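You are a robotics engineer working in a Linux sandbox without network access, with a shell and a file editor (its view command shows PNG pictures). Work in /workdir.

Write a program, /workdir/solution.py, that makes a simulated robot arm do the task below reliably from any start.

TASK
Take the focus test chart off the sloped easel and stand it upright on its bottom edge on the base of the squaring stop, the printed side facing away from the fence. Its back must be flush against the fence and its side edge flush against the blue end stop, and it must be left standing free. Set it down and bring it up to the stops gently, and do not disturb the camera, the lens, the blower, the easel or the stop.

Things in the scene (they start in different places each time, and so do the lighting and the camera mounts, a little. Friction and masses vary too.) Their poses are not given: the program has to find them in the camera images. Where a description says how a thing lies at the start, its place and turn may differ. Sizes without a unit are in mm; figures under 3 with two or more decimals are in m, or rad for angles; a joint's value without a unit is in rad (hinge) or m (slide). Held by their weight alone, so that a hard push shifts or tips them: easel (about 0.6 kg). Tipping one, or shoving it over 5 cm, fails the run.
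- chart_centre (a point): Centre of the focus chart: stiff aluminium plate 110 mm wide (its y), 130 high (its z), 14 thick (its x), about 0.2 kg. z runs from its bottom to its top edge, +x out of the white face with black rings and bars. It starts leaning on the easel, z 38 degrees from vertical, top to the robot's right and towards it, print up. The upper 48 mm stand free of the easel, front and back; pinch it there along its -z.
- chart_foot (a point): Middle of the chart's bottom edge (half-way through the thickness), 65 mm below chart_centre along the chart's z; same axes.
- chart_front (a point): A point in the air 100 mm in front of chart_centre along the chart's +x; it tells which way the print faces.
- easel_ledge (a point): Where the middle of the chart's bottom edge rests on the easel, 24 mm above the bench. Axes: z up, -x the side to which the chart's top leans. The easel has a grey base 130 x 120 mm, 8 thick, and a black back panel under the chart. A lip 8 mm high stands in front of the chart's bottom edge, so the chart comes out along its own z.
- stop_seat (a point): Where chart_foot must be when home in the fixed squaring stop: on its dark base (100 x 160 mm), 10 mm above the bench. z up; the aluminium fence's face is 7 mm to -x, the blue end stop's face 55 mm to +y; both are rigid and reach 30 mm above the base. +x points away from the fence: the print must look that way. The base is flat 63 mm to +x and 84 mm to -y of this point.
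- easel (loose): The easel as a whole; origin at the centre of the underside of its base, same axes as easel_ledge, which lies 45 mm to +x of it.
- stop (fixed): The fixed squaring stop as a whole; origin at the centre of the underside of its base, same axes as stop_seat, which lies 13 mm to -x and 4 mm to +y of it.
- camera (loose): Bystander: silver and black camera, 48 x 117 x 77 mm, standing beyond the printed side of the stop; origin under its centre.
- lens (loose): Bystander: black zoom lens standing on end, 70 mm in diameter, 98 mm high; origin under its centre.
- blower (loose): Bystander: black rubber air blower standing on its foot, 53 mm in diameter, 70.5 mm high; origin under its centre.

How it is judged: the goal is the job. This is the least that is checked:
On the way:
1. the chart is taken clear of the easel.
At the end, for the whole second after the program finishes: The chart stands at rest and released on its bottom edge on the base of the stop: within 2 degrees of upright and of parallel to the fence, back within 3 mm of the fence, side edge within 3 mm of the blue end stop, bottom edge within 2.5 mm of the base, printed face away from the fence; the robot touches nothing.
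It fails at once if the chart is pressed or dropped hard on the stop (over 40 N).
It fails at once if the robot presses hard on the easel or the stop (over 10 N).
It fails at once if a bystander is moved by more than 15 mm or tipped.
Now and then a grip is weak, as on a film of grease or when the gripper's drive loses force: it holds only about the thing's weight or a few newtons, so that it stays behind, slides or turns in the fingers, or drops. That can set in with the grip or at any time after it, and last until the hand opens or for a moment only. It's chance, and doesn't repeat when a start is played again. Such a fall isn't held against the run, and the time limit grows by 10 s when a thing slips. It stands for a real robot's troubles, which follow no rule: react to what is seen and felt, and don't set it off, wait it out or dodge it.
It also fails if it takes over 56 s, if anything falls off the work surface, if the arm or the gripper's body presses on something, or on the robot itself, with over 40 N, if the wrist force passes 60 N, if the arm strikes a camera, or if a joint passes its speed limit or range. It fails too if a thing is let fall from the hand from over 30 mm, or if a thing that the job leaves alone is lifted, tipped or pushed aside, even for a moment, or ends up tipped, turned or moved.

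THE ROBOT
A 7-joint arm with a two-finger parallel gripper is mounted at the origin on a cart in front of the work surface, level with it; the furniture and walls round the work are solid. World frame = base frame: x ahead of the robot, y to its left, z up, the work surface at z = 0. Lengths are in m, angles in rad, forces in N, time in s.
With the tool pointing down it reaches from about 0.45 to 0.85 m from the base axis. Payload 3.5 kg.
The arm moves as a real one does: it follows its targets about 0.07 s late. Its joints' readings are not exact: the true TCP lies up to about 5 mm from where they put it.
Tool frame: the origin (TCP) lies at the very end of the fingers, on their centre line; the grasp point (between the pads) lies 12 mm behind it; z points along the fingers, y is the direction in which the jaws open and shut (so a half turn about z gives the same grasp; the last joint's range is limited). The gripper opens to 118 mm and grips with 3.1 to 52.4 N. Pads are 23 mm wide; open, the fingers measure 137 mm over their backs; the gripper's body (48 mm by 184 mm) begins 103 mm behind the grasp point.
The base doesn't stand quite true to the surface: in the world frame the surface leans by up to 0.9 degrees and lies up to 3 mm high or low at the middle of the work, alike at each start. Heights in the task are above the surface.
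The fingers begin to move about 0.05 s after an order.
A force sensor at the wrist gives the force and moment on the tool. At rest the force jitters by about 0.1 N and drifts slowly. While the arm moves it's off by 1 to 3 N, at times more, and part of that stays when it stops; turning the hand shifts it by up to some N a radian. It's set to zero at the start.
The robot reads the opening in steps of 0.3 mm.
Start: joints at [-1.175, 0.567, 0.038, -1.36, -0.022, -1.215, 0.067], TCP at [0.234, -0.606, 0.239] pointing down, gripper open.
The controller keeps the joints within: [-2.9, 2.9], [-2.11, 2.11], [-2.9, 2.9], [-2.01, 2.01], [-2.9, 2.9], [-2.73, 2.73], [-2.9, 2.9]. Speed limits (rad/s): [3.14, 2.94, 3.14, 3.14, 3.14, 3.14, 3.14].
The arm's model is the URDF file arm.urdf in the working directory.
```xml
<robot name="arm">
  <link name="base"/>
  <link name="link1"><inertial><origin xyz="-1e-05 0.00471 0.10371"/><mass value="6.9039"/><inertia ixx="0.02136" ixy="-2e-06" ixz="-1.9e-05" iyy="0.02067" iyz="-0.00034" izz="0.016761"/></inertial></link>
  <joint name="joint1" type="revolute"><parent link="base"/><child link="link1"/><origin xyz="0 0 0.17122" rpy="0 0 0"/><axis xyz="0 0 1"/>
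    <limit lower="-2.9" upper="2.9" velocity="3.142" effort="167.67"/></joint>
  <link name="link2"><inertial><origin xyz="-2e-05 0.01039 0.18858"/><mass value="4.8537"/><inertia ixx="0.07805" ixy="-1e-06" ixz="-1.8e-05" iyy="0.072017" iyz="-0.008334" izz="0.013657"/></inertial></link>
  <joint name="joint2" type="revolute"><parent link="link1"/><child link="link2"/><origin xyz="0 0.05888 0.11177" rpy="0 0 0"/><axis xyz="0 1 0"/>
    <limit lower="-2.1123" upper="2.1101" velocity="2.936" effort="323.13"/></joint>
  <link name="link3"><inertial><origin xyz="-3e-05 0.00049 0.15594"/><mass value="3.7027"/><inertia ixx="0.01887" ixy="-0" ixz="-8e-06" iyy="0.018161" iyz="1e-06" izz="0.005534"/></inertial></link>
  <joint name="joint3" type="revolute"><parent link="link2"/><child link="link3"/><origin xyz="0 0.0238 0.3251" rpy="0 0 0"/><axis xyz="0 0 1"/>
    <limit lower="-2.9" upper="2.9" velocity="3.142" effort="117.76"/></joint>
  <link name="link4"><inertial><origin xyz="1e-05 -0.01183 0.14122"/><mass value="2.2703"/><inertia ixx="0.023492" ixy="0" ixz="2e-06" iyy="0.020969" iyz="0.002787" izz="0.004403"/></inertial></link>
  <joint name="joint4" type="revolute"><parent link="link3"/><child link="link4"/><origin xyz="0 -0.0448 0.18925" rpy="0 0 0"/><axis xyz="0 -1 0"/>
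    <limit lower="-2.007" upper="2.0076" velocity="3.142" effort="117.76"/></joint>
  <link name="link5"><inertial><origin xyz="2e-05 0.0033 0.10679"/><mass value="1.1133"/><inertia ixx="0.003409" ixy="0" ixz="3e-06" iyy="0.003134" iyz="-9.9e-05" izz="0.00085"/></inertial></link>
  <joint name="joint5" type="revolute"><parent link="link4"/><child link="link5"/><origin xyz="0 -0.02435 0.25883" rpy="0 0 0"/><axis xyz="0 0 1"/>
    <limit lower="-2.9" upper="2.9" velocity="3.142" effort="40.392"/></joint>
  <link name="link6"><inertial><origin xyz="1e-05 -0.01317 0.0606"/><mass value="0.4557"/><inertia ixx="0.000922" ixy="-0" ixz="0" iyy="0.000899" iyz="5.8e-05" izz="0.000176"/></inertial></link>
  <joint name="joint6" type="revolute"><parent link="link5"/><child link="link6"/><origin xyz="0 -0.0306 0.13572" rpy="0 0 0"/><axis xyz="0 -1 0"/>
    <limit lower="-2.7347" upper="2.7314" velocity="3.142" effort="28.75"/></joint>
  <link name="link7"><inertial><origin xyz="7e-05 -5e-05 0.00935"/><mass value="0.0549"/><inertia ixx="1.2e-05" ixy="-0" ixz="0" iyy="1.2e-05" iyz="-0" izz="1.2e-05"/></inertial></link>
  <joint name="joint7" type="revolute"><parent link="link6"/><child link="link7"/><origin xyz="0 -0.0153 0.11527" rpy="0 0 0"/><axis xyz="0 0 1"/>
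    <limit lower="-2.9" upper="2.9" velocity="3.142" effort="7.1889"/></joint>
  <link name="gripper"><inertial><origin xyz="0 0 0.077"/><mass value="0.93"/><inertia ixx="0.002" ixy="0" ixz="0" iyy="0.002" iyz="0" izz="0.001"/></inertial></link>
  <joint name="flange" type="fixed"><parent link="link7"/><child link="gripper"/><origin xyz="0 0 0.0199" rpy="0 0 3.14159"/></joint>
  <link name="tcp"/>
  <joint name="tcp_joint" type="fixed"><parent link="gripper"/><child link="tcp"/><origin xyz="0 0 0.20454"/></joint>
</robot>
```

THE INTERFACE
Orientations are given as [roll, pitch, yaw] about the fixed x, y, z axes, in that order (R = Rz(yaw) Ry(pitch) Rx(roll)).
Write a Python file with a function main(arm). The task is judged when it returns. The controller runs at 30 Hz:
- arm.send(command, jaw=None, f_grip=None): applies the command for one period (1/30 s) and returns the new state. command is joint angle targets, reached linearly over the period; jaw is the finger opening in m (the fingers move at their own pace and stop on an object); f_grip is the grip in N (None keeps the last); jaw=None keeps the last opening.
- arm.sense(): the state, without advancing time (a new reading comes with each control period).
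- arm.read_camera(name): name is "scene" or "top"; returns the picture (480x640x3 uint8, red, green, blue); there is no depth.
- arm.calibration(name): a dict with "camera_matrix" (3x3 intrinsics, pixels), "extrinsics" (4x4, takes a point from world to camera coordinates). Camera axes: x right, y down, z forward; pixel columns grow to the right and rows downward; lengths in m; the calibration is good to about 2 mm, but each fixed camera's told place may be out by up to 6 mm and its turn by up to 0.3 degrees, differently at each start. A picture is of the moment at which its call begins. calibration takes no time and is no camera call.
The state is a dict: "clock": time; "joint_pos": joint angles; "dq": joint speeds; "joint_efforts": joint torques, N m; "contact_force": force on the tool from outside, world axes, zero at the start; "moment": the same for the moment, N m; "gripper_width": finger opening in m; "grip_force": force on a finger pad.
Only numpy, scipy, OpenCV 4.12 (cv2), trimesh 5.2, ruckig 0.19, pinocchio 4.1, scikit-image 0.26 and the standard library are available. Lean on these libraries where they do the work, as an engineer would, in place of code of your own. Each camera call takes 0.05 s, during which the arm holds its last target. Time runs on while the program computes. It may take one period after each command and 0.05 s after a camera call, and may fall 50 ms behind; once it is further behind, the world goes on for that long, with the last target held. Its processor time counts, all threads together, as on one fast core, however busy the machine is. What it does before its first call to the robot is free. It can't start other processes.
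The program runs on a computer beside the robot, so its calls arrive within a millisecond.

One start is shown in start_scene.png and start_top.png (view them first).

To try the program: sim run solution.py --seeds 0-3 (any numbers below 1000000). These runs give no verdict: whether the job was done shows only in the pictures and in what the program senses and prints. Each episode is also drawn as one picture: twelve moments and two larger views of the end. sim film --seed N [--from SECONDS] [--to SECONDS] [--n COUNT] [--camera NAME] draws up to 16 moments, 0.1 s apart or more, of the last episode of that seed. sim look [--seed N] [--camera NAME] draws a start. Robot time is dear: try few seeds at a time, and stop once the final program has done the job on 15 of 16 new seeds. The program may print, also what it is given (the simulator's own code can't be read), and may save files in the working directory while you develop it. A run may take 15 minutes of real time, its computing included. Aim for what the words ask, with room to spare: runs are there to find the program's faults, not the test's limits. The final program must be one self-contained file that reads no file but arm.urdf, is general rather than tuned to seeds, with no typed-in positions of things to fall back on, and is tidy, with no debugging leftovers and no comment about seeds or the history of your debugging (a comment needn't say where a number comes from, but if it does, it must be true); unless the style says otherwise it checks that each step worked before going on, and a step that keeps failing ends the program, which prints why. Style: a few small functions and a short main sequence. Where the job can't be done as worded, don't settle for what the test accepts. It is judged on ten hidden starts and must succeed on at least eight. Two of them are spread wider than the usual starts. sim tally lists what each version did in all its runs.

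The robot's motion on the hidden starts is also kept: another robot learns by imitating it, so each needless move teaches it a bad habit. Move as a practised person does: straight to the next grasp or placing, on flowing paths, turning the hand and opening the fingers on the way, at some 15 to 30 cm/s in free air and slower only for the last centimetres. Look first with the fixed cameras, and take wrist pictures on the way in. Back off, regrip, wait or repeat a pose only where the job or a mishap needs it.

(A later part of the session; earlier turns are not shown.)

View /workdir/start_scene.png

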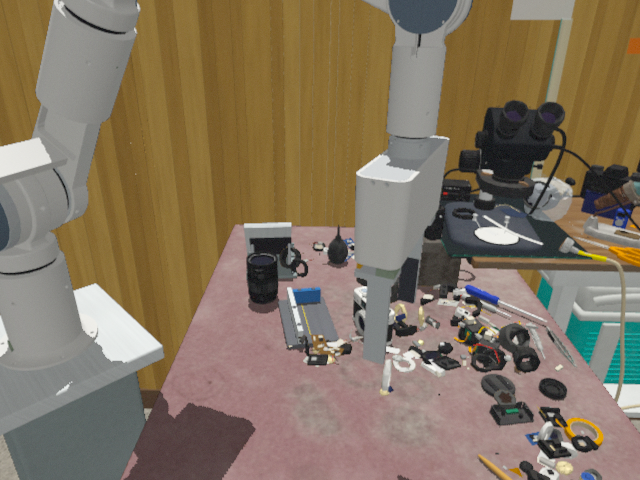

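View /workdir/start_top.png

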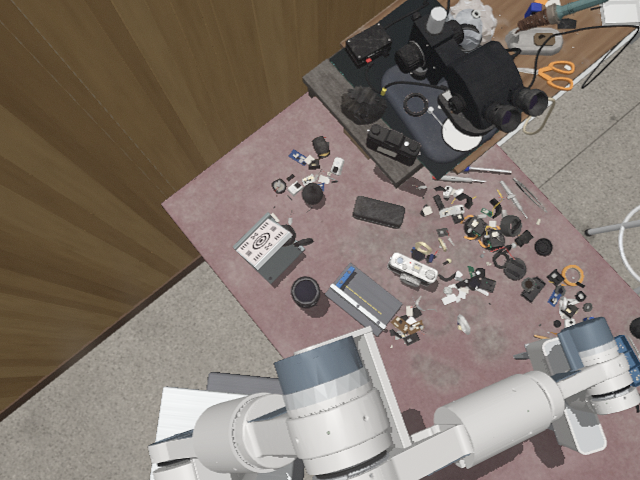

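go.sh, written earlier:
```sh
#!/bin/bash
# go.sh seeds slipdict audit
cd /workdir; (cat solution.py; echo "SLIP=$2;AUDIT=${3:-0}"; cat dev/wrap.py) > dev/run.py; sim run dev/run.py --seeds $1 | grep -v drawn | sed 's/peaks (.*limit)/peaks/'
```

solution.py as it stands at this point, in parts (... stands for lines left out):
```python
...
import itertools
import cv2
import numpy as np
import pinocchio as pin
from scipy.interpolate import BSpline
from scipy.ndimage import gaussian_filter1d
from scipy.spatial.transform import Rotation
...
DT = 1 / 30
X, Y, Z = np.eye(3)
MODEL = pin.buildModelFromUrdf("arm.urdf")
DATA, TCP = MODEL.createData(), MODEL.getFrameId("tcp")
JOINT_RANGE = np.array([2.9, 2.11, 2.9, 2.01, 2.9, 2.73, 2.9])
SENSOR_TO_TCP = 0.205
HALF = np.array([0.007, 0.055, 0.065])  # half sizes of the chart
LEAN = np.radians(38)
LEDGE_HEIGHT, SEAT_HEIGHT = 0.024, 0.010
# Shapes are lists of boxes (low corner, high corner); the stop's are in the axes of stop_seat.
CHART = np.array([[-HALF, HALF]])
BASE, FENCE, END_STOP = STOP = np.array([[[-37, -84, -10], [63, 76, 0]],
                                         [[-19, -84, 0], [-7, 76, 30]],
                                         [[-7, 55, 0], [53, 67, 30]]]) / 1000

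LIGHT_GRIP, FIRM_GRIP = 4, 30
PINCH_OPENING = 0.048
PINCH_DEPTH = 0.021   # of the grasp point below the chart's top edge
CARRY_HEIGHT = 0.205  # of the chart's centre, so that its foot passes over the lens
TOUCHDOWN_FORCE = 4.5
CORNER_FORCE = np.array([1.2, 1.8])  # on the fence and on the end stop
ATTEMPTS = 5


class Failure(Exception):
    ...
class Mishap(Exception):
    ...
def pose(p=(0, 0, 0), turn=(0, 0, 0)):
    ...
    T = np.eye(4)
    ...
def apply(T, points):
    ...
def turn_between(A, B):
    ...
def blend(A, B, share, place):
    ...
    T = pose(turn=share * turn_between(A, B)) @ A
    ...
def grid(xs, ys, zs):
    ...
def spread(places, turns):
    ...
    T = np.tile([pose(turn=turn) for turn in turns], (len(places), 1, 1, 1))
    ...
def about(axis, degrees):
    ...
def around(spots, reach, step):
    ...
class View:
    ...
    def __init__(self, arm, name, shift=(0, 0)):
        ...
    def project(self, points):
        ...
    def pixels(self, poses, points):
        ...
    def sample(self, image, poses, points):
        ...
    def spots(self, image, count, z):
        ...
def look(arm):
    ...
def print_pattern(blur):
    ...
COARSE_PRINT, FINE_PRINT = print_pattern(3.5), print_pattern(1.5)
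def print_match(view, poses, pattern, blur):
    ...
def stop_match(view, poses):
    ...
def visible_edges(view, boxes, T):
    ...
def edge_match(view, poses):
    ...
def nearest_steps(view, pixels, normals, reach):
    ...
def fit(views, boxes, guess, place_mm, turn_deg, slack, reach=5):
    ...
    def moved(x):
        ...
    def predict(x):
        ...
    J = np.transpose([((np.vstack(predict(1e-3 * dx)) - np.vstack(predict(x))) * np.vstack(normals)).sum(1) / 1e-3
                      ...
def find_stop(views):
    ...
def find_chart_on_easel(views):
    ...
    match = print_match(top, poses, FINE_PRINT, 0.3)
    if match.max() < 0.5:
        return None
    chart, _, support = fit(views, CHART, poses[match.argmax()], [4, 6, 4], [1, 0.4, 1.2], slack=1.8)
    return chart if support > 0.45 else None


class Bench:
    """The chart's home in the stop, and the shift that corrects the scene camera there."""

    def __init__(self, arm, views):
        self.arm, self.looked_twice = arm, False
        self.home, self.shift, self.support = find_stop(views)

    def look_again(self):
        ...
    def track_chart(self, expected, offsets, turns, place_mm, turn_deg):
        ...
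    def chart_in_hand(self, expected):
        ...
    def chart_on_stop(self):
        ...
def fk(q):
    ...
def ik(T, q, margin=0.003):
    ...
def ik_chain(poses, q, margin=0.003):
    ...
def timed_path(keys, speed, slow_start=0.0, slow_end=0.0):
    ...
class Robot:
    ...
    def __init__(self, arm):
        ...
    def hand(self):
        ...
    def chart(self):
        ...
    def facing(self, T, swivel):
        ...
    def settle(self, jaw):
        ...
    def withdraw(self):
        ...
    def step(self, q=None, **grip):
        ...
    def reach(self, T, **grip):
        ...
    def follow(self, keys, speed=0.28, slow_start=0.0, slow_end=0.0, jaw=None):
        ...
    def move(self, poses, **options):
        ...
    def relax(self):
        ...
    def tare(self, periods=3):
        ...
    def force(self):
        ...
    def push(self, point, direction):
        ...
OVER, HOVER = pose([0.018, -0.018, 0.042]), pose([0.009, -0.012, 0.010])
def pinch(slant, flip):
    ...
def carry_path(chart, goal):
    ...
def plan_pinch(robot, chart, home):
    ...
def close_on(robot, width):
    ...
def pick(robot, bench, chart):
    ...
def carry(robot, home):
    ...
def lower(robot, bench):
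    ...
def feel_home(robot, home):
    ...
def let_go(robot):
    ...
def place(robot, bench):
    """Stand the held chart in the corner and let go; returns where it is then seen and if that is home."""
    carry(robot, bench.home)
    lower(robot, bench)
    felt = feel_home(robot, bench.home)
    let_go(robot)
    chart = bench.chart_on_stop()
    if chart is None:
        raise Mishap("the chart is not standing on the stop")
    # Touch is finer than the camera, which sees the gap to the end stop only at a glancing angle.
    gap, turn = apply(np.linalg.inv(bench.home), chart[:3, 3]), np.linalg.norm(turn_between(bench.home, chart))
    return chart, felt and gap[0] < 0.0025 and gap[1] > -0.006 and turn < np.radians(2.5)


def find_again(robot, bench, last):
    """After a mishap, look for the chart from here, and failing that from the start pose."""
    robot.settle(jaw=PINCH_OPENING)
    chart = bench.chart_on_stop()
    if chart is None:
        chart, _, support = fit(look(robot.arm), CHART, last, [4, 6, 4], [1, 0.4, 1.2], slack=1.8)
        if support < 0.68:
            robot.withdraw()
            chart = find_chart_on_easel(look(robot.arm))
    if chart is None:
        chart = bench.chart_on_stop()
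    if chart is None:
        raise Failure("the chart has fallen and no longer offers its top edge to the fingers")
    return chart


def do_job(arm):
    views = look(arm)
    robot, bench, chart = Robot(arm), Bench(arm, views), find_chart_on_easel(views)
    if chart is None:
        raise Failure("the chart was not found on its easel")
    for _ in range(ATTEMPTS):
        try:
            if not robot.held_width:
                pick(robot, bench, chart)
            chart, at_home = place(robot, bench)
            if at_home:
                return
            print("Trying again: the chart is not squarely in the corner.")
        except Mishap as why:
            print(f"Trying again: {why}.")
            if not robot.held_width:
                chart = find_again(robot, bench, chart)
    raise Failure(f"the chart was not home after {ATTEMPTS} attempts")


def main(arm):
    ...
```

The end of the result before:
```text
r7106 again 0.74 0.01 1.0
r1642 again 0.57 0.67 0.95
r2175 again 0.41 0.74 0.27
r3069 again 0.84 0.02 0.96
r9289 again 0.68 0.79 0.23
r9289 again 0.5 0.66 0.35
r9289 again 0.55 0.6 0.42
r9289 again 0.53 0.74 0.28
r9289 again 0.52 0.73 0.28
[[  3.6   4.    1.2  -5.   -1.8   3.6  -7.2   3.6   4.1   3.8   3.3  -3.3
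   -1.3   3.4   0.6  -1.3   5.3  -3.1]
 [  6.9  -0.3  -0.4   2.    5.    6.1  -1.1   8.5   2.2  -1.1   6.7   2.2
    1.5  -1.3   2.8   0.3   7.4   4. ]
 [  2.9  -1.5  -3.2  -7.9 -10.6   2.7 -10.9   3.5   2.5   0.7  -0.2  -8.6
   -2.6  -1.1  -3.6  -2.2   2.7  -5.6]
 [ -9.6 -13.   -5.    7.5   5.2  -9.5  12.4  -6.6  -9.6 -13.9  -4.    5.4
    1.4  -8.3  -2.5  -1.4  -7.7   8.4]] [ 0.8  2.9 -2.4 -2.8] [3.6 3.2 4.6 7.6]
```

```bash
cd /workdir; python3 - <<'E'
s=open('dev/src.py').read()
def rep(a,b):
    global s
    assert s.count(a)==1,(s.count(a),a);s=s.replace(a,b)
rep("PINCH_OPENING = 0.048","PINCH_OPENING = 0.052");rep("PINCH_DEPTH = 0.021","PINCH_DEPTH = 0.019")
rep("support > 0.4 and grey","support > 0.5 and grey")
rep("gap[1] > -0.006 and turn < np.radians(2.5)","gap[1] > -0.008 and turn < np.radians(3)")
a=s.index("    chart = bench.chart_on_stop()\n    if chart is None:\n        chart, _");b=s.index("def do_job")
s=s[:a]+'''    chart = bench.chart_on_stop()
    if chart is None:
        chart = find_chart_left_behind(look(robot.arm), last)
    if chart is None:
        robot.withdraw()
        chart = find_chart_on_easel(look(robot.arm))
    if chart is None:
        chart = bench.chart_on_stop()
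    if chart is None:
        raise Failure("the chart is neither on the easel nor standing on the stop; it has probably fallen over")
    return chart


'''+s[b:]
rep('''class Bench:''','''def find_chart_left_behind(views, last):
    """The chart's pose if it still leans where it did, hiding the easel's black panel; else None."""
    chart, _, support = fit(views, CHART, last, [4, 6, 4], [1, 0.4, 1.2], slack=1.8)
    over_panel = views[0].sample(views[0].white, chart[None], grid([7], range(-45, 46, 5), range(-45, 1, 5)))
    print("again", support, np.mean(over_panel < 60))  # DEV
    return chart if support > 0.6 and np.mean(over_panel < 60) < 0.25 and last[2, 0] > 0.4 else None


class Bench:''')
open('dev/src.py','w').write(s)
E
grep -v "# DEV" dev/src.py > solution.py; cat solution.py; awk 'length>120' solution.py; wc -l solution.py
```

```bash
cd /workdir; sleep 1; dev/go.sh 100-104 "{9860:('lower',0.1,.5,.016),5438:('feel_home',1.6,9,.0150),6095:('carry',0.45,.3,.016),7106:('feel_home',0.05,.15,.016),8543:('carry',0.0,1.0,.0145)}" 0
```

```text
"""Take the focus chart off its easel and stand it in the corner of the squaring stop."""
import itertools

import cv2
import numpy as np
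import pinocchio as pin
from scipy.interpolate import BSpline
from scipy.ndimage import gaussian_filter1d
from scipy.spatial.transform import Rotation

cv2.setNumThreads(1)

DT = 1 / 30
X, Y, Z = np.eye(3)
MODEL = pin.buildModelFromUrdf("arm.urdf")
DATA, TCP = MODEL.createData(), MODEL.getFrameId("tcp")
JOINT_RANGE = np.array([2.9, 2.11, 2.9, 2.01, 2.9, 2.73, 2.9])
SENSOR_TO_TCP = 0.205

HALF = np.array([0.007, 0.055, 0.065])  # half sizes of the chart
LEAN = np.radians(38)
LEDGE_HEIGHT, SEAT_HEIGHT = 0.024, 0.010
# Shapes are lists of boxes (low corner, high corner); the stop's are in the axes of stop_seat.
CHART = np.array([[-HALF, HALF]])
BASE, FENCE, END_STOP = STOP = np.array([[[-37, -84, -10], [63, 76, 0]],
                                         [[-19, -84, 0], [-7, 76, 30]],
                                         [[-7, 55, 0], [53, 67, 30]]]) / 1000

LIGHT_GRIP, FIRM_GRIP = 4, 30
PINCH_OPENING = 0.052
PINCH_DEPTH = 0.019   # of the grasp point below the chart's top edge
CARRY_HEIGHT = 0.205  # of the chart's centre, so that its foot passes over the lens
TOUCHDOWN_FORCE = 4.5
CORNER_FORCE = np.array([1.2, 1.8])  # on the fence and on the end stop
ATTEMPTS = 5


class Failure(Exception):
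    """The job cannot go on."""


class Mishap(Exception):
    """A step did not work; it is worth looking again and retrying."""


# ---------------------------------------------------------------- geometry

def pose(p=(0, 0, 0), turn=(0, 0, 0)):
    """Homogeneous transform from a position and a rotation vector."""
    T = np.eye(4)
    T[:3, :3], T[:3, 3] = cv2.Rodrigues(np.array(turn, float))[0], p
    return T


def apply(T, points):
    return points @ T[:3, :3].T + T[:3, 3]


def turn_between(A, B):
    return Rotation.from_matrix(B[:3, :3] @ A[:3, :3].T).as_rotvec()


def blend(A, B, share, place):
    """The pose at a given place, turned part of the way from A to B."""
    T = pose(turn=share * turn_between(A, B)) @ A
    T[:3, 3] = place
    return T


def grid(xs, ys, zs):
    """All combinations of coordinates given in mm, as points in m."""
    return np.array(list(itertools.product(xs, ys, zs))) / 1000


def spread(places, turns):
    """Poses for all combinations of places and rotation vectors."""
    T = np.tile([pose(turn=turn) for turn in turns], (len(places), 1, 1, 1))
    T[..., :3, 3] = np.array(places)[:, None]
    return T.reshape(-1, 4, 4)


def about(axis, degrees):
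    return np.outer(np.radians(degrees), axis)


def around(spots, reach, step):
    """Points on a level square grid (mm) round each spot."""
    steps = np.arange(-reach, reach + step / 2, step)
    return (np.reshape(spots, (-1, 1, 3)) + grid(steps, steps, [0])).reshape(-1, 3)


# ------------------------------------------------------------------ vision

class View:
    """A picture and its calibration, corrected by `shift` pixels; edges below the height `floor` are ignored."""

    def __init__(self, arm, name, shift=(0, 0), floor=-np.inf):
        self.rgb, self.floor = arm.read_camera(name).astype(np.float32), floor
        calibration = arm.calibration(name)
        self.P = calibration["camera_matrix"] @ calibration["extrinsics"][:3]
        self.P[:2] += np.outer(shift, self.P[2])
        self.eye = np.linalg.inv(calibration["extrinsics"])[:3, 3]
        red, green, blue = cv2.split(self.rgb)
        self.white = cv2.min(cv2.min(red, green), blue)
        self.tint = cv2.max(cv2.max(red, green), blue) - self.white
        self.blue = np.clip((blue - red - 15) / 40, 0, 1) * (green > red + 8)
        self.grey = np.float32((self.tint < 0.2 * self.white) & (self.white > 50))
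        self.fixture = np.maximum(self.grey, self.blue)

    def project(self, points):
        h = points @ self.P[:, :3].T + self.P[:, 3]
        return h[:, :2] / h[:, 2:]

    def pixels(self, poses, points):
        """Columns and rows of a model's points, for each of many poses of the model."""
        h = np.float32(self.P @ poses).reshape(-1, 4) @ np.float32(np.c_[points, np.ones(len(points))]).T
        return h[0::3] / h[2::3], h[1::3] / h[2::3]

    def sample(self, image, poses, points):
        return cv2.remap(image, *self.pixels(poses, points), cv2.INTER_LINEAR)

    def spots(self, image, count, z):
        """The strongest peaks of an image, as points at height z within the arm's work area."""
        rows, cols = np.nonzero((image == cv2.dilate(image, np.ones((15, 15)))) & (image > 0.02 * image.max()))
        order = np.argsort(-image[rows, cols])
        rays = np.linalg.solve(self.P[:, :3], [cols[order], rows[order], np.ones(len(order))]).T
        points = self.eye + rays * (z - self.eye[2]) / rays[:, 2:]
        return points[(points[:, 0] > 0.15) & (abs(np.hypot(*points.T[:2]) - 0.6) < 0.3)][:count]


def look(arm):
    return [View(arm, "top"), View(arm, "scene")]


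def print_pattern(blur):
    """Points on the printed face and their normalised darkness, blurred by so many mm."""
    ys, zs = np.arange(-52, 52.1, 0.5), np.arange(-60, 60.1, 0.5)
    y, z = np.abs(np.meshgrid(ys, zs, indexing="ij"))
    r, outer_rows = np.hypot(y, z), abs(z - 46) < 10
    rings = (r < 4) | (abs(r - 13) < 2.2) | (abs(r - 23.5) < 2.2)
    bars = outer_rows & (abs(y - 33) < 11) & (abs(y % 6 - 3) > 1.5)
    crosses = outer_rows & (abs(y - 0.85 * abs(z - 46)) < 2)
    fine_bars = (abs(y - 40) < 6.5) & (z < 12)
    step = int(4 * blur)
    ink = cv2.GaussianBlur((rings | bars | crosses) + 0.5 * fine_bars, (0, 0), 2 * blur)[::step, ::step].ravel()
    return grid([1000 * HALF[0]], ys[::step], zs[::step]), np.float32((ink - ink.mean()) / ink.std())


COARSE_PRINT, FINE_PRINT = print_pattern(3.5), print_pattern(1.5)


def print_match(view, poses, pattern, blur):
    """Correlation of the picture with the print, for each pose of the chart."""
    points, ink = pattern
    seen = view.sample(cv2.GaussianBlur(view.white, (0, 0), blur), poses, points)
    return -(seen @ ink) / len(ink) / (seen.std(axis=1) + 3)


def stop_match(view, poses):
    """How well the blue end stop, bright fence and grey base show, for each pose of the seat."""
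    ys = np.linspace(-75, 70, 10)
    blue = view.sample(view.blue, poses, grid([-2, 10, 22, 34, 48], [61], [30])).mean(1)
    beside = view.sample(view.blue, poses, grid([-15, 63], [61], [30])).mean(1)
    fence = view.sample(view.white - view.tint, poses, grid([-13], ys, [30]))
    floor = view.sample(view.white, poses, grid([25], ys, [0]))
    grey = np.clip(1.5 - view.sample(view.tint, poses, grid([30, 56], ys[:8], [0])) / 16, 0, 1).mean(1)
    return blue - 0.5 * beside + 1.5 * np.clip((fence - floor) / 60, 0, 1).mean(1) + grey


def visible_edges(view, boxes, T):
    """Points on the box edges that the camera sees clearly, with the edges' normals in the picture."""
    eye, points, directions = apply(np.linalg.inv(T), view.eye), [], []
    for box, a in itertools.product(boxes, range(3)):
        b, c = (a + 1) % 3, (a + 2) % 3
        sight = (eye - box.mean(0)) / np.linalg.norm(eye - box.mean(0))
        for i, j in itertools.product((0, 1), repeat=2):
            if max(sight[b] * (2 * i - 1), sight[c] * (2 * j - 1)) > 0.2:
                along = np.arange(box[0, a] + 0.004, box[1, a] - 0.003, 0.005)
                points.append(np.roll([[s, box[i, b], box[j, c]] for s in along], a, axis=1))
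                directions += [np.eye(3)[a]] * len(along)
    points = np.vstack(points)
    t = (boxes[:, :, None] - points) / (eye - points)
    seen = ~(np.maximum(t.min(1).max(-1), 0) + 5e-4 < t.max(1).min(-1)).any(0)
    seen &= apply(T, points)[:, 2] > view.floor
    along = view.project(apply(T, points + 1e-3 * np.array(directions))) - view.project(apply(T, points))
    normals = along[:, ::-1] * [1, -1] / np.linalg.norm(along, axis=1, keepdims=True)
    return points[seen], normals[seen]


def edge_strength(view, cols, rows, normals):
    """0 to 1 for a colour step across each pixel's normal, if one side of it is grey or blue."""
    nx, ny = normals

    def across(image, distance):
        return [cv2.remap(image, np.float32(cols + k * nx), np.float32(rows + k * ny), cv2.INTER_LINEAR)
                for k in (-distance, distance)]

    step = cv2.transform(cv2.absdiff(*across(view.rgb, 0.7)), np.ones((1, 3)))
    return step / (step + 40) * np.maximum(*across(view.fixture, 1.8))


def edge_match(view, poses):
    """How well the chart's edges lie on colour steps, for each of many similarly turned poses."""
    points, normals = visible_edges(view, CHART, poses[len(poses) // 2])
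    return edge_strength(view, *view.pixels(poses, points), normals.T).mean(1)


def best_shift(view, pixels, normals, slack):
    """The shift of the picture, within four times `slack` pixels, that best puts edge points on steps."""
    shifts = around([0, 0, 0], 4 * slack, slack / 3)[:, :2] * 1000
    return shifts[edge_strength(view, *(pixels + shifts[:, None]).transpose(2, 0, 1), normals.T).mean(1).argmax()]


def nearest_steps(view, pixels, normals, reach):
    """Distance along each normal to a strong colour step close by, and a weight for it."""
    offsets = np.arange(-reach - 1, reach + 1.01, 0.25)
    line = pixels[:, None] + offsets[:, None] * normals[:, None]
    strength = edge_strength(view, *line.transpose(2, 0, 1), normals.T[..., None])
    best = (strength * np.exp(-0.5 * (offsets / reach) ** 2)).argmax(1)
    near = strength ** 4 * (abs(offsets - offsets[best, None]) < 1.1) + 1e-9
    return near @ offsets / near.sum(1), np.clip(3 * strength[np.arange(len(best)), best] - 0.6, 0, 1)


def fit(views, boxes, guess, place_mm, turn_deg, slack):
    """Refine a pose on the model's edges in all views by reweighted Gauss-Newton steps.

    place_mm and turn_deg give the guess's uncertainty in its own axes; each picture may also shift
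    by about `slack` pixels. Returns the pose, the shifts and the share of edge points that agree.
    """
    def moved(x):
        return guess @ pose(x[:3] * place_mm / 1000, np.radians(x[3:6] * turn_deg)), slack * x[6:].reshape(-1, 2)

    def predict(x):
        T, shifts = moved(x)
        return [view.project(apply(T, p)) + shift for view, p, shift in zip(views, points, shifts)]

    points, normals = zip(*(visible_edges(view, boxes, guess) for view in views))
    x = np.zeros(6 + 2 * len(views))
    J = np.transpose([((np.vstack(predict(1e-3 * dx)) - np.vstack(predict(x))) * np.vstack(normals)).sum(1) / 1e-3
                      for dx in np.eye(len(x))])
    x[6:] = np.ravel([best_shift(*args, slack) for args in zip(views, predict(x), normals)]) / slack
    for window in (2.5, 2, 1.5, 1.5):
        gap, weight = np.hstack([nearest_steps(*args, window) for args in zip(views, predict(x), normals)])
        dx = np.zeros_like(x)
        for scale in np.geomspace(window / 2, 0.4, 6):
            w = 2 * weight / (1 + ((gap - J @ dx) / scale) ** 2) ** 1.5
            dx = np.linalg.solve(J.T * w @ J + np.eye(len(x)), J.T * w @ gap - x)
        x = x + dx
    return *moved(x), np.mean((abs(gap - J @ dx) < 0.8) * (weight > 0.2))


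def find_stop(views):
    """The chart's home pose in the stop, the scene camera's shift there, and the fit's support."""
    blue = np.vstack([view.spots(cv2.GaussianBlur(view.blue, (0, 0), 3), 6, z) for view, z in zip(views, (0.04, 0.028))])
    if not len(blue):
        raise Failure("the blue end stop is not in view")
    blue[:, 2] = SEAT_HEIGHT
    poses = spread(around(blue, 10, 5), about(Z, range(0, 360, 6))) @ pose(-END_STOP.mean(0) * [1, 1, 0])
    best = poses[sum(stop_match(view, poses) for view in views).argmax()]
    poses = best @ spread(around([0, 0, 0], 8, 2), about(Z, range(-6, 7)))
    best = poses[sum(stop_match(view, poses) for view in views).argmax()]
    seat, shifts, support = fit(views, STOP, best, [6, 6, 2], [0.35, 0.35, 2], slack=1.8)
    return seat @ pose(HALF[2] * Z), shifts[1], support


def find_chart_on_easel(views):
    """Pose of chart_centre, leaning with its top to the robot's side of the bench; None if not so."""
    top = views[0]
    paper = cv2.morphologyEx(top.white, cv2.MORPH_CLOSE, np.ones((5, 5)))
    ink = cv2.GaussianBlur((paper - top.white) * (paper / 255) ** 2 * (top.tint < 45), (0, 0), 6)
    leaning = pose(turn=-LEAN * Y) @ pose(-HALF[0] * X)
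    spots = top.spots(ink, 6, LEDGE_HEIGHT + HALF[2] * np.cos(LEAN) + HALF[0] * np.sin(LEAN))
    if not len(spots):
        return None
    poses = spread(around(spots, 10, 5), about(Z, range(-40, 131, 10)))
    best = poses[print_match(top, poses @ leaning, COARSE_PRINT, 1.2).argmax()]
    poses = best @ spread(around([0, 0, 0], 3, 1.5), about(Z, range(-8, 9, 2))) @ leaning
    match = print_match(top, poses, FINE_PRINT, 0.3)
    if match.max() < 0.5:
        return None
    chart, _, support = fit(views, CHART, poses[match.argmax()], [4, 6, 4], [1, 0.4, 1.2], slack=1.8)
    return chart if support > 0.45 else None


def find_chart_left_behind(views, last):
    """The chart's pose if it still leans where it did, hiding the easel's black panel; else None."""
    chart, _, support = fit(views, CHART, last, [4, 6, 4], [1, 0.4, 1.2], slack=1.8)
    over_panel = views[0].sample(views[0].white, chart[None], grid([7], range(-45, 46, 5), range(-45, 1, 5)))
    return chart if support > 0.6 and np.mean(over_panel < 60) < 0.25 and last[2, 0] > 0.4 else None


class Bench:
    """The chart's home in the stop, and the shift that corrects the scene camera there."""

    def __init__(self, arm, views):
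        self.arm, self.looked_twice = arm, False
        self.home, self.shift, self.support = find_stop(views)

    def look_again(self):
        """From its start pose the arm may hide part of the stop; keep the better of two looks."""
        first, second = (self.home, self.shift, self.support), find_stop(look(self.arm))
        self.home, self.shift, self.support = max(first, second, key=lambda found: found[2])
        self.looked_twice = True
        if self.support < 0.45:
            raise Failure("the stop was not recognised")

    def track_chart(self, expected, offsets, turns, place_mm, turn_deg):
        """The chart's pose near an expected one over the stop; None if its grey back doesn't show there."""
        view = View(self.arm, "scene", self.shift, floor=SEAT_HEIGHT + FENCE[1, 2] + 0.01)
        poses = expected @ spread(offsets, turns)
        chart, _, support = fit([view], CHART, poses[edge_match(view, poses).argmax()], place_mm, turn_deg, slack=0.2)
        grey = view.sample(view.grey, chart[None], grid([-7], range(-45, 46, 10), range(-25, 56, 10))).mean()
        return chart if support > 0.5 and grey > 0.75 else None

    def chart_in_hand(self, expected):
        return self.track_chart(expected, grid(range(-6, 7, 3), [0], range(-30, 13, 3)), about(X, range(-12, 13, 3)),
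                                [4, 3, 6], [2, 0.2, 0.3])

    def chart_on_stop(self):
        return self.track_chart(self.home, grid(range(-6, 31, 2), range(-28, 9, 3), [0]), about(Z, [-4, 0, 4]),
                                [4, 4, 0.1], [0.1, 0.1, 2])


# ------------------------------------------------------------------ motion

def fk(q):
    pin.framesForwardKinematics(MODEL, DATA, q)
    return DATA.oMf[TCP].homogeneous


def ik(T, q, margin=0.003):
    """Joints for a hand pose, near q and with q's elbow swivel (joint 3); None if out of reach."""
    q, free = q.copy(), [0, 1, 3, 4, 5, 6]
    for _ in range(30):
        error = pin.log6(np.linalg.inv(fk(q)) @ T).vector
        if np.abs(error).max() < 1e-6:
            return q if np.all(np.abs(q) < JOINT_RANGE - margin) else None
        J = pin.computeFrameJacobian(MODEL, DATA, q, TCP)[:, free]
        dq = np.linalg.solve(J.T @ J + 1e-5 * np.eye(6), J.T @ error)
        q[free] += dq * min(1, 0.4 / np.abs(dq).max())
    return None


def ik_chain(poses, q, margin=0.003):
    keys = []
    for T in poses:
        q = ik(T, q, margin)
        if q is None:
            return None
        keys.append(q)
    return keys


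def timed_path(keys, speed, slow_start=0.0, slow_end=0.0):
    """Joint targets, one a period, along a B-spline that has the joint keys as its control points."""
    accel, slow, turn_radius = 0.7, 0.06, 0.22
    degree = min(3, len(keys) - 1)
    knots = np.r_[np.zeros(degree), np.linspace(0, 1, len(keys) - degree + 1), np.ones(degree)]
    spline, u = BSpline(knots, np.array(keys), degree), np.linspace(0, 1, 120)
    steps = np.diff([fk(q)[:3, 3] for q in spline(u)], axis=0)
    ds = np.maximum(np.linalg.norm(steps, axis=1), turn_radius * np.abs(np.diff(spline(u), axis=0)).max(1)) + 1e-9
    s = np.r_[0, np.cumsum(ds)]
    middle = s[:-1] + ds / 2
    curvature = np.linalg.norm(np.gradient(steps / ds[:, None], middle, axis=0), axis=1) + 1e-6
    cap = np.minimum(speed ** 2, 1.5 * accel / curvature)
    cap[(middle < slow_start) | (middle > s[-1] - slow_end)] = slow ** 2
    v = np.sqrt((np.r_[0, cap, 0] + 2 * accel * abs(middle[:, None] - np.r_[0, middle, s[-1]])).min(1))
    t = np.r_[0, np.cumsum(ds / v)]
    along = gaussian_filter1d(np.interp(np.arange(-DT, t[-1] + 2 * DT, DT), t, s), 1.2, mode="nearest")
    along[-1] = s[-1]
    return spline(np.interp(along, s, u))


class Robot:
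    """The arm with its last target, and a watch on the grip while something is held."""

    def __init__(self, arm):
        self.arm, self.state = arm, arm.sense()
        self.q = self.start = self.state["joint_pos"]
        self.grip, self.held_width, self.squeeze = None, None, FIRM_GRIP

    def hand(self):
        return fk(self.state["joint_pos"])

    def chart(self):
        return self.hand() @ np.linalg.inv(self.grip)

    def facing(self, T, swivel):
        """The start joints, swung round towards a pose and given an elbow swivel: a seed for ik."""
        q, hand = self.start.copy(), fk(self.start)
        q[0] += np.arctan2(T[1, 3], T[0, 3]) - np.arctan2(hand[1, 3], hand[0, 3]) - swivel
        q[2] = swivel
        return q

    def settle(self, jaw):
        """Coast to a stop and give whatever fell the time to come to rest."""
        drift = self.state["dq"] * DT
        for period in range(18):
            self.step(self.q + drift * max(0.7 - 0.2 * period, 0), jaw=jaw if period > 5 else None)

    def withdraw(self):
        """Rise, and go back to the start pose, where the arm hides little."""
        hand = fk(self.q)
        raised = ik(pose(max(0.25 - hand[2, 3], 0) * Z) @ hand, self.q, margin=-1)
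        self.follow([np.clip(raised, 0.02 - JOINT_RANGE, JOINT_RANGE - 0.02), self.start], speed=0.3)

    def step(self, q=None, **grip):
        self.q = self.q if q is None else q
        self.state = self.arm.send(self.q, **grip)
        if self.held_width and self.state["gripper_width"] < self.held_width - 0.004:
            self.held_width = None
            raise Mishap("the chart slipped out of the fingers")

    def reach(self, T, **grip):
        q = ik(T, self.q)
        if q is None:
            raise Mishap("the hand came to the end of its reach")
        self.step(q, **grip)

    def follow(self, keys, speed=0.28, slow_start=0.0, slow_end=0.0, jaw=None):
        """Move through joint keys, firming up any grip on the way; a hard contact stops the move."""
        for q in timed_path([self.q, *keys], speed, slow_start, slow_end):
            if self.held_width:
                self.squeeze = min(self.squeeze + 2, FIRM_GRIP)
            self.step(q, jaw=jaw, f_grip=self.squeeze)
            if np.linalg.norm(self.state["contact_force"]) > 15:
                self.relax()
                raise Mishap("something was in the way")

    def move(self, poses, **options):
        keys = ik_chain(poses, self.q)
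        if keys is None:
            raise Mishap("the hand came to the end of its reach")
        self.follow(keys, **options)

    def relax(self):
        """Stop pushing: aim for where the joints are."""
        self.step(self.state["joint_pos"])

    def tare(self, periods=3):
        states = []
        for _ in range(periods):
            self.step()
            states.append(self.state)
        states = states[-2:] or [self.state]
        self.zero = {key: np.mean([s[key] for s in states], axis=0) for key in ("contact_force", "moment")}

    def force(self):
        return self.state["contact_force"] - self.zero["contact_force"]

    def push(self, point, direction):
        """Force along a direction, taken to act at a point; from the moment, which is the quieter signal."""
        lever = np.cross(point - apply(self.hand(), -SENSOR_TO_TCP * Z), direction)
        return (self.state["moment"] - self.zero["moment"]) @ lever / (lever @ lever)


# --------------------------------------------------------------------- job

# Waypoints of the chart relative to its home: clear above the fence, then hanging just short of the corner.
OVER, HOVER = pose([0.018, -0.018, 0.042]), pose([0.009, -0.012, 0.010])


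def pinch(slant, flip):
    """Hand pose in the chart's axes: on the top edge, slanted within the chart's plane."""
    return (pose((HALF[2] - PINCH_DEPTH) * Z, slant * X) @ pose(turn=np.pi * X)
            @ pose(0.012 * Z, flip * np.pi / 2 * Z))


def carry_path(chart, goal):
    """Chart poses: out along its own z, over the bystanders, and down to the goal."""
    out = chart[:3, 2]
    if np.linalg.norm((goal - chart)[:2, 3]) < 0.04 and np.linalg.norm(turn_between(chart, goal)) < 0.4:
        return [pose(0.01 * out) @ chart, pose(0.02 * out) @ chart, goal]
    rise = np.r_[(chart[:3, 3] + 0.06 * out)[:2], CARRY_HEIGHT]
    above = np.r_[goal[:2, 3], CARRY_HEIGHT + 0.015]
    return [pose(0.02 * out) @ chart, pose(0.055 * out) @ chart, blend(chart, goal, 0.15, rise),
            blend(chart, goal, 0.55, (rise + above) / 2 + 0.01 * Z), blend(chart, goal, 0.95, above),
            pose(0.03 * Z) @ goal, goal]


def plan_pinch(robot, chart, home):
    """The straightest pinch, and least elbow swivel, with which the whole job is in reach."""
    hand = robot.hand()
    flips = sorted((1, -1), key=lambda flip: -hand[:3, 1] @ (chart @ pinch(0, flip))[:3, 1])
    options = [(robot.q[2], 0), (-0.4, 0), *((-0.8, slant) for slant in range(0, 21, 5)),
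               *((-1.3, slant) for slant in (*range(15, 61, 5), -10, -20, -30))]
    backs = (0.13, 0.065, 0.035, 0)[int(np.linalg.norm((hand - chart)[:3, 3]) < 0.2):]
    # A leaning chart yields to the finger behind it but jams under the one in front, so aim a little in front.
    aim = chart @ pose(0.0065 * chart[2, 0] * X)
    for (swivel, slant), flip in itertools.product(options, flips):
        grip = pinch(np.radians(slant), flip)
        approach = [aim @ grip @ pose(-back * Z) for back in backs]
        rest = [T @ grip for T in (*carry_path(chart, home @ OVER), home @ pose([-0.008, 0.010, -0.010]))]
        keys = ik_chain(approach + rest, robot.facing(chart, swivel), margin=0.04)
        if keys:
            return grip, keys[:len(approach)]
    raise Failure("no grasp is within the arm's reach")


def close_on(robot, width):
    """Shut the fingers lightly; once one touches, move the hand so that this finger stays put."""
    robot.tare(2)
    start, side, touched = fk(robot.q), 0, 0
    for jaw in np.arange(robot.state["gripper_width"], width - 0.003, -0.0013):
        push = robot.push(start[:3, 3], start[:3, 1])
        if not side and abs(push) > 0.4:
            side, touched = np.sign(push), robot.state["gripper_width"]
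        travel = np.clip(touched - jaw, 0, max(touched - width - 0.001, 0)) / 2
        robot.reach(start @ pose(side * travel * Y), jaw=jaw, f_grip=LIGHT_GRIP)
    robot.squeeze = 2 * LIGHT_GRIP
    for _ in range(3):
        robot.step(jaw=0, f_grip=robot.squeeze)
    if abs(robot.state["gripper_width"] - width) > 0.003:
        let_go(robot)
        raise Mishap("the fingers did not close on the chart")
    robot.held_width = width


def pick(robot, bench, chart):
    robot.grip, approach = plan_pinch(robot, chart, bench.home)
    robot.follow(approach, speed=0.3, slow_end=0.015, jaw=PINCH_OPENING)
    if not bench.looked_twice:
        bench.look_again()
    close_on(robot, 2 * HALF[0])


def carry(robot, home):
    robot.move([T @ robot.grip for T in carry_path(robot.chart(), home @ OVER)], slow_start=0.01)


def lower(robot, bench):
    """See how the chart hangs in the fingers, then lower it to just short of the corner."""
    expected = robot.chart()
    chart = bench.chart_in_hand(expected)
    if chart is not None:
        slip, turn = apply(np.linalg.inv(expected), chart[:3, 3]), turn_between(expected, chart) @ expected[:3, 0]
        robot.grip = np.linalg.inv(pose(slip, turn * X * (abs(turn) > np.radians(2.5)))) @ robot.grip
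    robot.move([bench.home @ HOVER @ robot.grip], speed=0.012 if chart is None else 0.08)


def feel_home(robot, home):
    """Bring the hanging chart to the fence and end stop, then down them; True if all three were felt."""
    robot.tare()
    start, inward = fk(robot.q), home[:3, :3].T * [[-1], [1], [-1]]
    offset, limit, cornered = np.zeros(3), np.array([0.022, 0.032, 0.024]), 0
    while robot.force()[2] < TOUCHDOWN_FORCE and offset[2] < limit[2]:
        foot = apply(robot.chart(), -0.05 * Z)
        pressed = np.array([-robot.push(foot, direction) for direction in inward[:2]]) / CORNER_FORCE
        cornered += pressed.min() > 0.9
        sideways = (np.clip(1.2 - pressed, 0, 1) - np.clip(pressed - 2.5, 0, 1)) * (offset < limit)[:2]
        sinking = cornered > 1 or any(offset >= limit)
        offset += DT * np.r_[sideways * (0.004 if sinking else 0.013), 0.005 * sinking]
        robot.reach(pose(offset @ inward) @ start)
    robot.relax()
    return all(offset < limit) and offset[2] > 0.002


def let_go(robot):
    """Open the fingers, slowly at first, and draw them off the chart."""
    robot.held_width = None
    width = robot.state["gripper_width"]
    for extra in (0.001, 0.003, 0.006, 0.010, 0.015, 0.020):
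        robot.step(jaw=width + extra)
    robot.move([fk(robot.q) @ pose(-back * Z) for back in (0.04, 0.08)], speed=0.2, jaw=PINCH_OPENING)


def place(robot, bench):
    """Stand the held chart in the corner and let go; returns where it is then seen and if that is home."""
    carry(robot, bench.home)
    lower(robot, bench)
    felt = feel_home(robot, bench.home)
    let_go(robot)
    chart = bench.chart_on_stop()
    if chart is None:
        raise Mishap("the chart is not standing on the stop")
    # Touch is finer than the camera, which sees the gap to the end stop only at a glancing angle.
    gap, turn = apply(np.linalg.inv(bench.home), chart[:3, 3]), np.linalg.norm(turn_between(bench.home, chart))
    return chart, felt and gap[0] < 0.0025 and gap[1] > -0.008 and turn < np.radians(3)


def find_again(robot, bench, last):
    """After a mishap, look for the chart from here, and failing that from the start pose."""
    robot.settle(jaw=PINCH_OPENING)
    chart = bench.chart_on_stop()
    if chart is None:
        chart = find_chart_left_behind(look(robot.arm), last)
    if chart is None:
        robot.withdraw()
        chart = find_chart_on_easel(look(robot.arm))
    if chart is None:
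        chart = bench.chart_on_stop()
    if chart is None:
        raise Failure("the chart is neither on the easel nor standing on the stop; it has probably fallen over")
    return chart


def do_job(arm):
    views = look(arm)
    robot, bench, chart = Robot(arm), Bench(arm, views), find_chart_on_easel(views)
    if chart is None:
        raise Failure("the chart was not found on its easel")
    for _ in range(ATTEMPTS):
        try:
            if not robot.held_width:
                pick(robot, bench, chart)
            chart, at_home = place(robot, bench)
            if at_home:
                return
            print("Trying again: the chart is not squarely in the corner.")
        except Mishap as why:
            print(f"Trying again: {why}.")
            if not robot.held_width:
                chart = find_again(robot, bench, chart)
    raise Failure(f"the chart was not home after {ATTEMPTS} attempts")


def main(arm):
    try:
        do_job(arm)
        print("The chart stands in the stop.")
    except (Failure, Mishap) as why:
        print(f"Giving up: {why}.")
    blue = np.vstack([view.spots(cv2.GaussianBlur(view.blue, (0, 0), 3), 6, z) for view, z in zip(views, (0.04, 0.028))])
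622 solution.py
```

```text
seed 100: ran (14.07 s, 0.22 s of it while the program computed)
  peaks: {'wrist_N': 18.32, 'joint_speed': 0.4}
  printed:
    plan -0.4 0 1
    stop 0.8586497890295358 0.8734177215189873 [ 0.17  0.41 -0.33] -0.0115682138807283
    close 0.0 [-0.97  0.67 -0.99] 0.014079999999999999 7.998303025960922
    track 0.81 1.0 hold [5.1  2.62 0.29] -0.46583355048336167
    Trying again: something was in the way.
    track 0.4 0.73 Trying again: something was in the way.
    Trying again: something was in the way.
    track 0.43 0.75 Trying again: something was in the way.
    Trying again: something was in the way.
    Giving up: the chart was not home after 5 attempts.
    done at 12.7667 grip dips []
    log 9860
seed 101: ran (20.51 s, 0.34 s of it while the program computed)
  peaks: {'wrist_N': 8.0, 'joint_speed': 0.4}
  printed:
    plan -0.4 0 1
    stop 0.8625792811839323 0.8710359408033826 [-0.1  -0.27  0.  ] 0.03606835675056481
    close 0.0037639999999999996 [-0.81 -0.02  2.15] 0.014079999999999999 7.975672781467438
    track 0.87 1.0 hold [3.12 2.53 2.44] -0.40614135878460644
    home [12.95 22.04  6.33] [0.5  0.15] 4 [-3.61  9.42  4.24]
    track 0.82 1.0 final [ -1.18 -10.17  -0.  ] 0.4684869630485413
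    Trying again: the chart is not squarely in the corner.
    plan -0.4005359613422153 0 1
    close 0.0 [-0.5   0.03 -0.88] 0.014079999999999999 7.956167310476303
    track 0.75 1.0 hold [ 1.09  3.02 -0.32] 0.4810822163776909
    home [10.75 14.33  7.17] [2.25 2.93] 44 [-1.15  1.62  3.96]
    track 0.94 1.0 final [-2.62 -3.15 -0.  ] 0.6207427293355392
    The chart stands in the stop.
    done at 19.2083 grip dips [9.7, 18.3]
    log 5438
seed 102: ran (18.49 s, 0.21 s of it while the program computed)
  peaks: {'wrist_N': 7.73, 'joint_speed': 0.43}
  printed:
    plan -0.4 0 1
    stop 0.8713080168776371 0.8818565400843882 [ 0.11  0.19 -0.04] -0.06679415378923007
    close 0.009012 [0.7  0.3  1.13] 0.014079999999999999 7.965019941329956
    Trying again: the chart slipped out of the fingers.
    track 0.23 0.31 again 0.8034188034188035 0.005263157894736842
    plan -0.8 0 1
    close 0.009012 [-0.89  0.11  1.32] 0.014079999999999999 7.989472299814224
    track 0.81 1.0 hold [1.66 1.88 8.84] -0.2006307475228539
    home [10.03 11.79 11.67] [0.88 3.04] 59 [-0.06  0.    1.22]
    track 0.93 1.0 final [-0.49 -0.41 -0.  ] 0.27789514376325103
    The chart stands in the stop.
    done at 17.1917 grip dips []
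    log 6095
seed 103: ran (18.69 s, 0.23 s of it while the program computed)
  peaks: {'wrist_N': 13.79, 'joint_speed': 0.41}
  printed:
    plan -0.8 5 1
    stop 0.8829787234042553 0.9 [-0.2   0.04  0.1 ] -0.009642231594056262
    close 0.007731999999999999 [0.68 0.31 2.42] 0.014079999999999999 7.959479838609695
    track 0.9 1.0 hold [0.2  0.85 6.58] 1.0361487352235652
    home [2.98 3.03 0.  ] [0.2  0.02] 0 [  5.42 -11.58   8.26]
    track 0.98 1.0 final [ 2.96 -8.7   0.  ] 0.1491019178760415
    Trying again: the chart is not squarely in the corner.
    plan -0.8003299785600194 0 1
    close 0.0 [-0.19  0.3   0.11] 0.014079999999999999 7.9553841054439545
    track 0.92 1.0 hold [-0.89  1.82 -0.51] 0.23376445466126283
    home [ 9.73 13.39 11.17] [3.17 0.23] 57 [-0.62  1.64 -0.59]
    track 0.98 1.0 final [-0.44  0.88 -0.  ] 0.3244775603713496
    The chart stands in the stop.
    done at 17.3917 grip dips [16.4]
    log 7106
seed 104: ran (19.42 s, 0.11 s of it while the program computed)
  peaks: {'wrist_N': 8.46, 'joint_speed': 0.43}
  printed:
    plan -0.4 0 1
    stop 0.8683651804670913 0.9046610169491526 [ 0.26 -0.18  0.08] -0.1329596735642641
    close 0.0 [ 0.13  0.34 -1.14] 0.014336 7.953036725521088
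    Trying again: the chart slipped out of the fingers.
    track 0.12 0.12 again 0.8974358974358975 0.005263157894736842
    plan -0.4000209285843437 0 1
    close 0.0 [-0.26  0.01 -3.44] 0.014336 7.978825271129608
    track 0.86 1.0 hold [ 3.96  1.31 -7.15] 0.05039532115295228
    home [ 6.4  18.07 15.83] [0.91 3.06] 96 [ 4.27  7.9  -5.42]
    track 0.89 1.0 final [-1.9  -2.52 -0.  ] 0.6576898243753128
    The chart stands in the stop.
    done at 18.125 grip dips [4.6, 4.6, 4.6, 4.7, 4.7]
    log 8543
5 run
```

```bash
cd /workdir; python3 - <<'E'
s=open('dev/src.py').read()
def rep(a,b):
    global s
    assert s.count(a)==1,(s.count(a),a);s=s.replace(a,b)
rep('''retrying."""
''','''retrying."""


class Blocked(Mishap):
    """A move ran into something."""
''')
rep('''        for q in timed_path([self.q, *keys], speed, slow_start, slow_end):
            if self.held_width:''','''        limit = max(BLOCKED_FORCE, np.linalg.norm(self.state["contact_force"]) + 5)
        for q in timed_path([self.q, *keys], speed, slow_start, slow_end):
            if self.holding:''')
rep('''> 15:
                self.relax()
                raise Mishap("something''','''> limit:
                self.relax()
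                raise Blocked("something''')
rep("TOUCHDOWN_FORCE = 4.5","TOUCHDOWN_FORCE, BLOCKED_FORCE = 4.5, 12")
rep('''    carry(robot, bench.home)
    lower(robot, bench)
    felt = feel_home(robot, bench.home)
''','''    robot.move([T @ robot.grip for T in carry_path(robot.chart(), bench.home @ OVER)], slow_start=0.01)
    try:
        lower(robot, bench)
        felt = feel_home(robot, bench.home)
    except Blocked:  # it has slid down in the fingers and already stands on the base
        felt = False
''')
a=s.index("def carry(robot");b=s.index("def lower(");s=s[:a]+s[b:]
rep('''        raised = ik(pose(max(0.25 - hand[2, 3], 0) * Z) @ hand, self.q, margin=-1)
        self.follow([np.clip(raised, 0.02 - JOINT_RANGE, JOINT_RANGE - 0.02), self.start], speed=0.3)
''','''        raised = ik_chain([pose(max(0.25 - hand[2, 3], 0) * Z) @ hand], self.q) or []
        self.follow([*raised, self.start], speed=0.3)
''')
rep('''    def tare(self, periods=3):
        states = []
        for _ in range(periods):
            self.step()
            states.append(self.state)
        states = states[-2:] or [self.state]
        self.zero = {key: np.mean([s[key] for s in states], axis=0) for key in ("contact_force", "moment")}
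''','''    def tare(self):
        """Let the arm come to rest and take the wrist sensor's reading as zero."""
        self.step()
        before = self.state
        self.step()
        self.zero = {key: (before[key] + self.state[key]) / 2 for key in ("contact_force", "moment")}
''')
rep("robot.tare(2)","robot.tare()")
rep('''        self.grip, self.held_width, self.squeeze = None, None, FIRM_GRIP
''','''        self.grip = None  # the hand's pose in the chart's axes
        self.holding, self.squeeze, self.zero = False, FIRM_GRIP, None
''')
rep('''        if self.held_width and self.state["gripper_width"] < self.held_width - 0.004:
            self.held_width = None''','''        if self.holding and self.state["gripper_width"] < THICKNESS - 0.004:
            self.holding = False''')
rep("robot.held_width = width","robot.holding = True");rep("robot.held_width = None","robot.holding = False")
s=s.replace("robot.held_width","robot.holding")
a=s.index("def close_on");b=s.index("def pick(")
t=s[a:b].replace("close_on(robot, width)","close_on_chart(robot)").replace(", width - ",", THICKNESS - ").replace("touched - width","touched - THICKNESS").replace("] - width)","] - THICKNESS)")
s=s[:a]+t+s[b:]
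rep("close_on(robot, 2 * HALF[0])","close_on_chart(robot)")
rep("LEAN = np","THICKNESS = 2 * HALF[0]\nLEAN = np")
rep('''    blue = np.vstack([view.spots(cv2.GaussianBlur(view.blue, (0, 0), 3), 6, z) for view, z in zip(views, (0.04, 0.028))])
''','''    blue = np.vstack([view.spots(cv2.GaussianBlur(view.blue, (0, 0), 3), 6, height)
                      for view, height in zip(views, (0.04, 0.028))])
''')
rep('''    chart, _, support = fit(views, CHART, last, [4, 6, 4]''','''    if last[2, 0] < np.sin(LEAN) / 2:
        return None
    chart, _, support = fit(views, CHART, last, [4, 6, 4]''')
rep(" and last[2, 0] > 0.4 else"," else")
rep('''    backs = (0.13, 0.065, 0.035, 0)[int(np.linalg.norm((hand - chart)[:3, 3]) < 0.2):]
''','''    backs = (0.13, 0.065, 0.035, 0) if np.linalg.norm((hand - chart)[:3, 3]) > 0.2 else (0.065, 0.035, 0)
''')
rep('''def pick(robot, bench, chart):
''','''def pick(robot, bench, chart):
    """Fly in along the fingers' axis and pinch the chart's top edge."""
''')
rep('''def do_job(arm):
''','''def do_job(arm):
    """Find the chart and the stop, then pick and place until the chart is felt and seen to be home."""
''')
rep('''        self.fixture =''','''        self.fixture =''')
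open('dev/src.py','w').write(s)
E
dev/go.sh 100-101 "{9860:('lower',0.1,.5,.016),5438:('place',2.35,.3,.016)}" 0; awk 'length>120' solution.py; grep -n "held_width\|print(" solution.py
```

```text
seed 100: ran (12.09 s, 0.16 s of it while the program computed)
  peaks: {'wrist_N': 53.47, 'joint_speed': 0.4}
  printed:
    plan -0.4 0 1
    stop 0.8586497890295358 0.8881856540084389 [ 0.13  0.43 -0.34] -0.028421693050904626
    close 0.0 [-0.76  1.02 -0.4 ] 0.014079999999999999 7.998456358909607
    track 0.86 1.0 hold [ 7.03  2.33 -5.17] -5.320686508473793
    track 0.25 0.24 Trying again: the chart is not standing on the stop.
    track 0.23 0.24 again 0.6091954022988506 0.6947368421052632
    track 0.27 0.25 Giving up: the chart is neither on the easel nor standing on the stop; it has probably fallen over.
    done at 10.7917 grip dips []
    log 9860
seed 101: stopped at 7.57 s: the force at the wrist passed 60 N (7.57 s, 0.17 s of it while the program computed)
  peaks: {'wrist_N': 67.5, 'joint_speed': 0.4}
  printed:
    plan -0.4 0 1
    stop 0.8625792811839323 0.8773784355179705 [ 0.04 -0.23 -0.06] 0.015797872375474892
    close 0.0037639999999999996 [-0.76  0.3   2.18] 0.014079999999999999 7.980038523674011
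    track 0.85 1.0 hold [3.31 2.64 2.47] -0.36048671176491154
    Trying again: the chart slipped out of the fingers.
2 run
619:            print("Trying again: the chart is not squarely in the corner.")
621:            print(f"Trying again: {why}.")
630:        print("The chart stands in the stop.")
632:        print(f"Giving up: {why}.")
```

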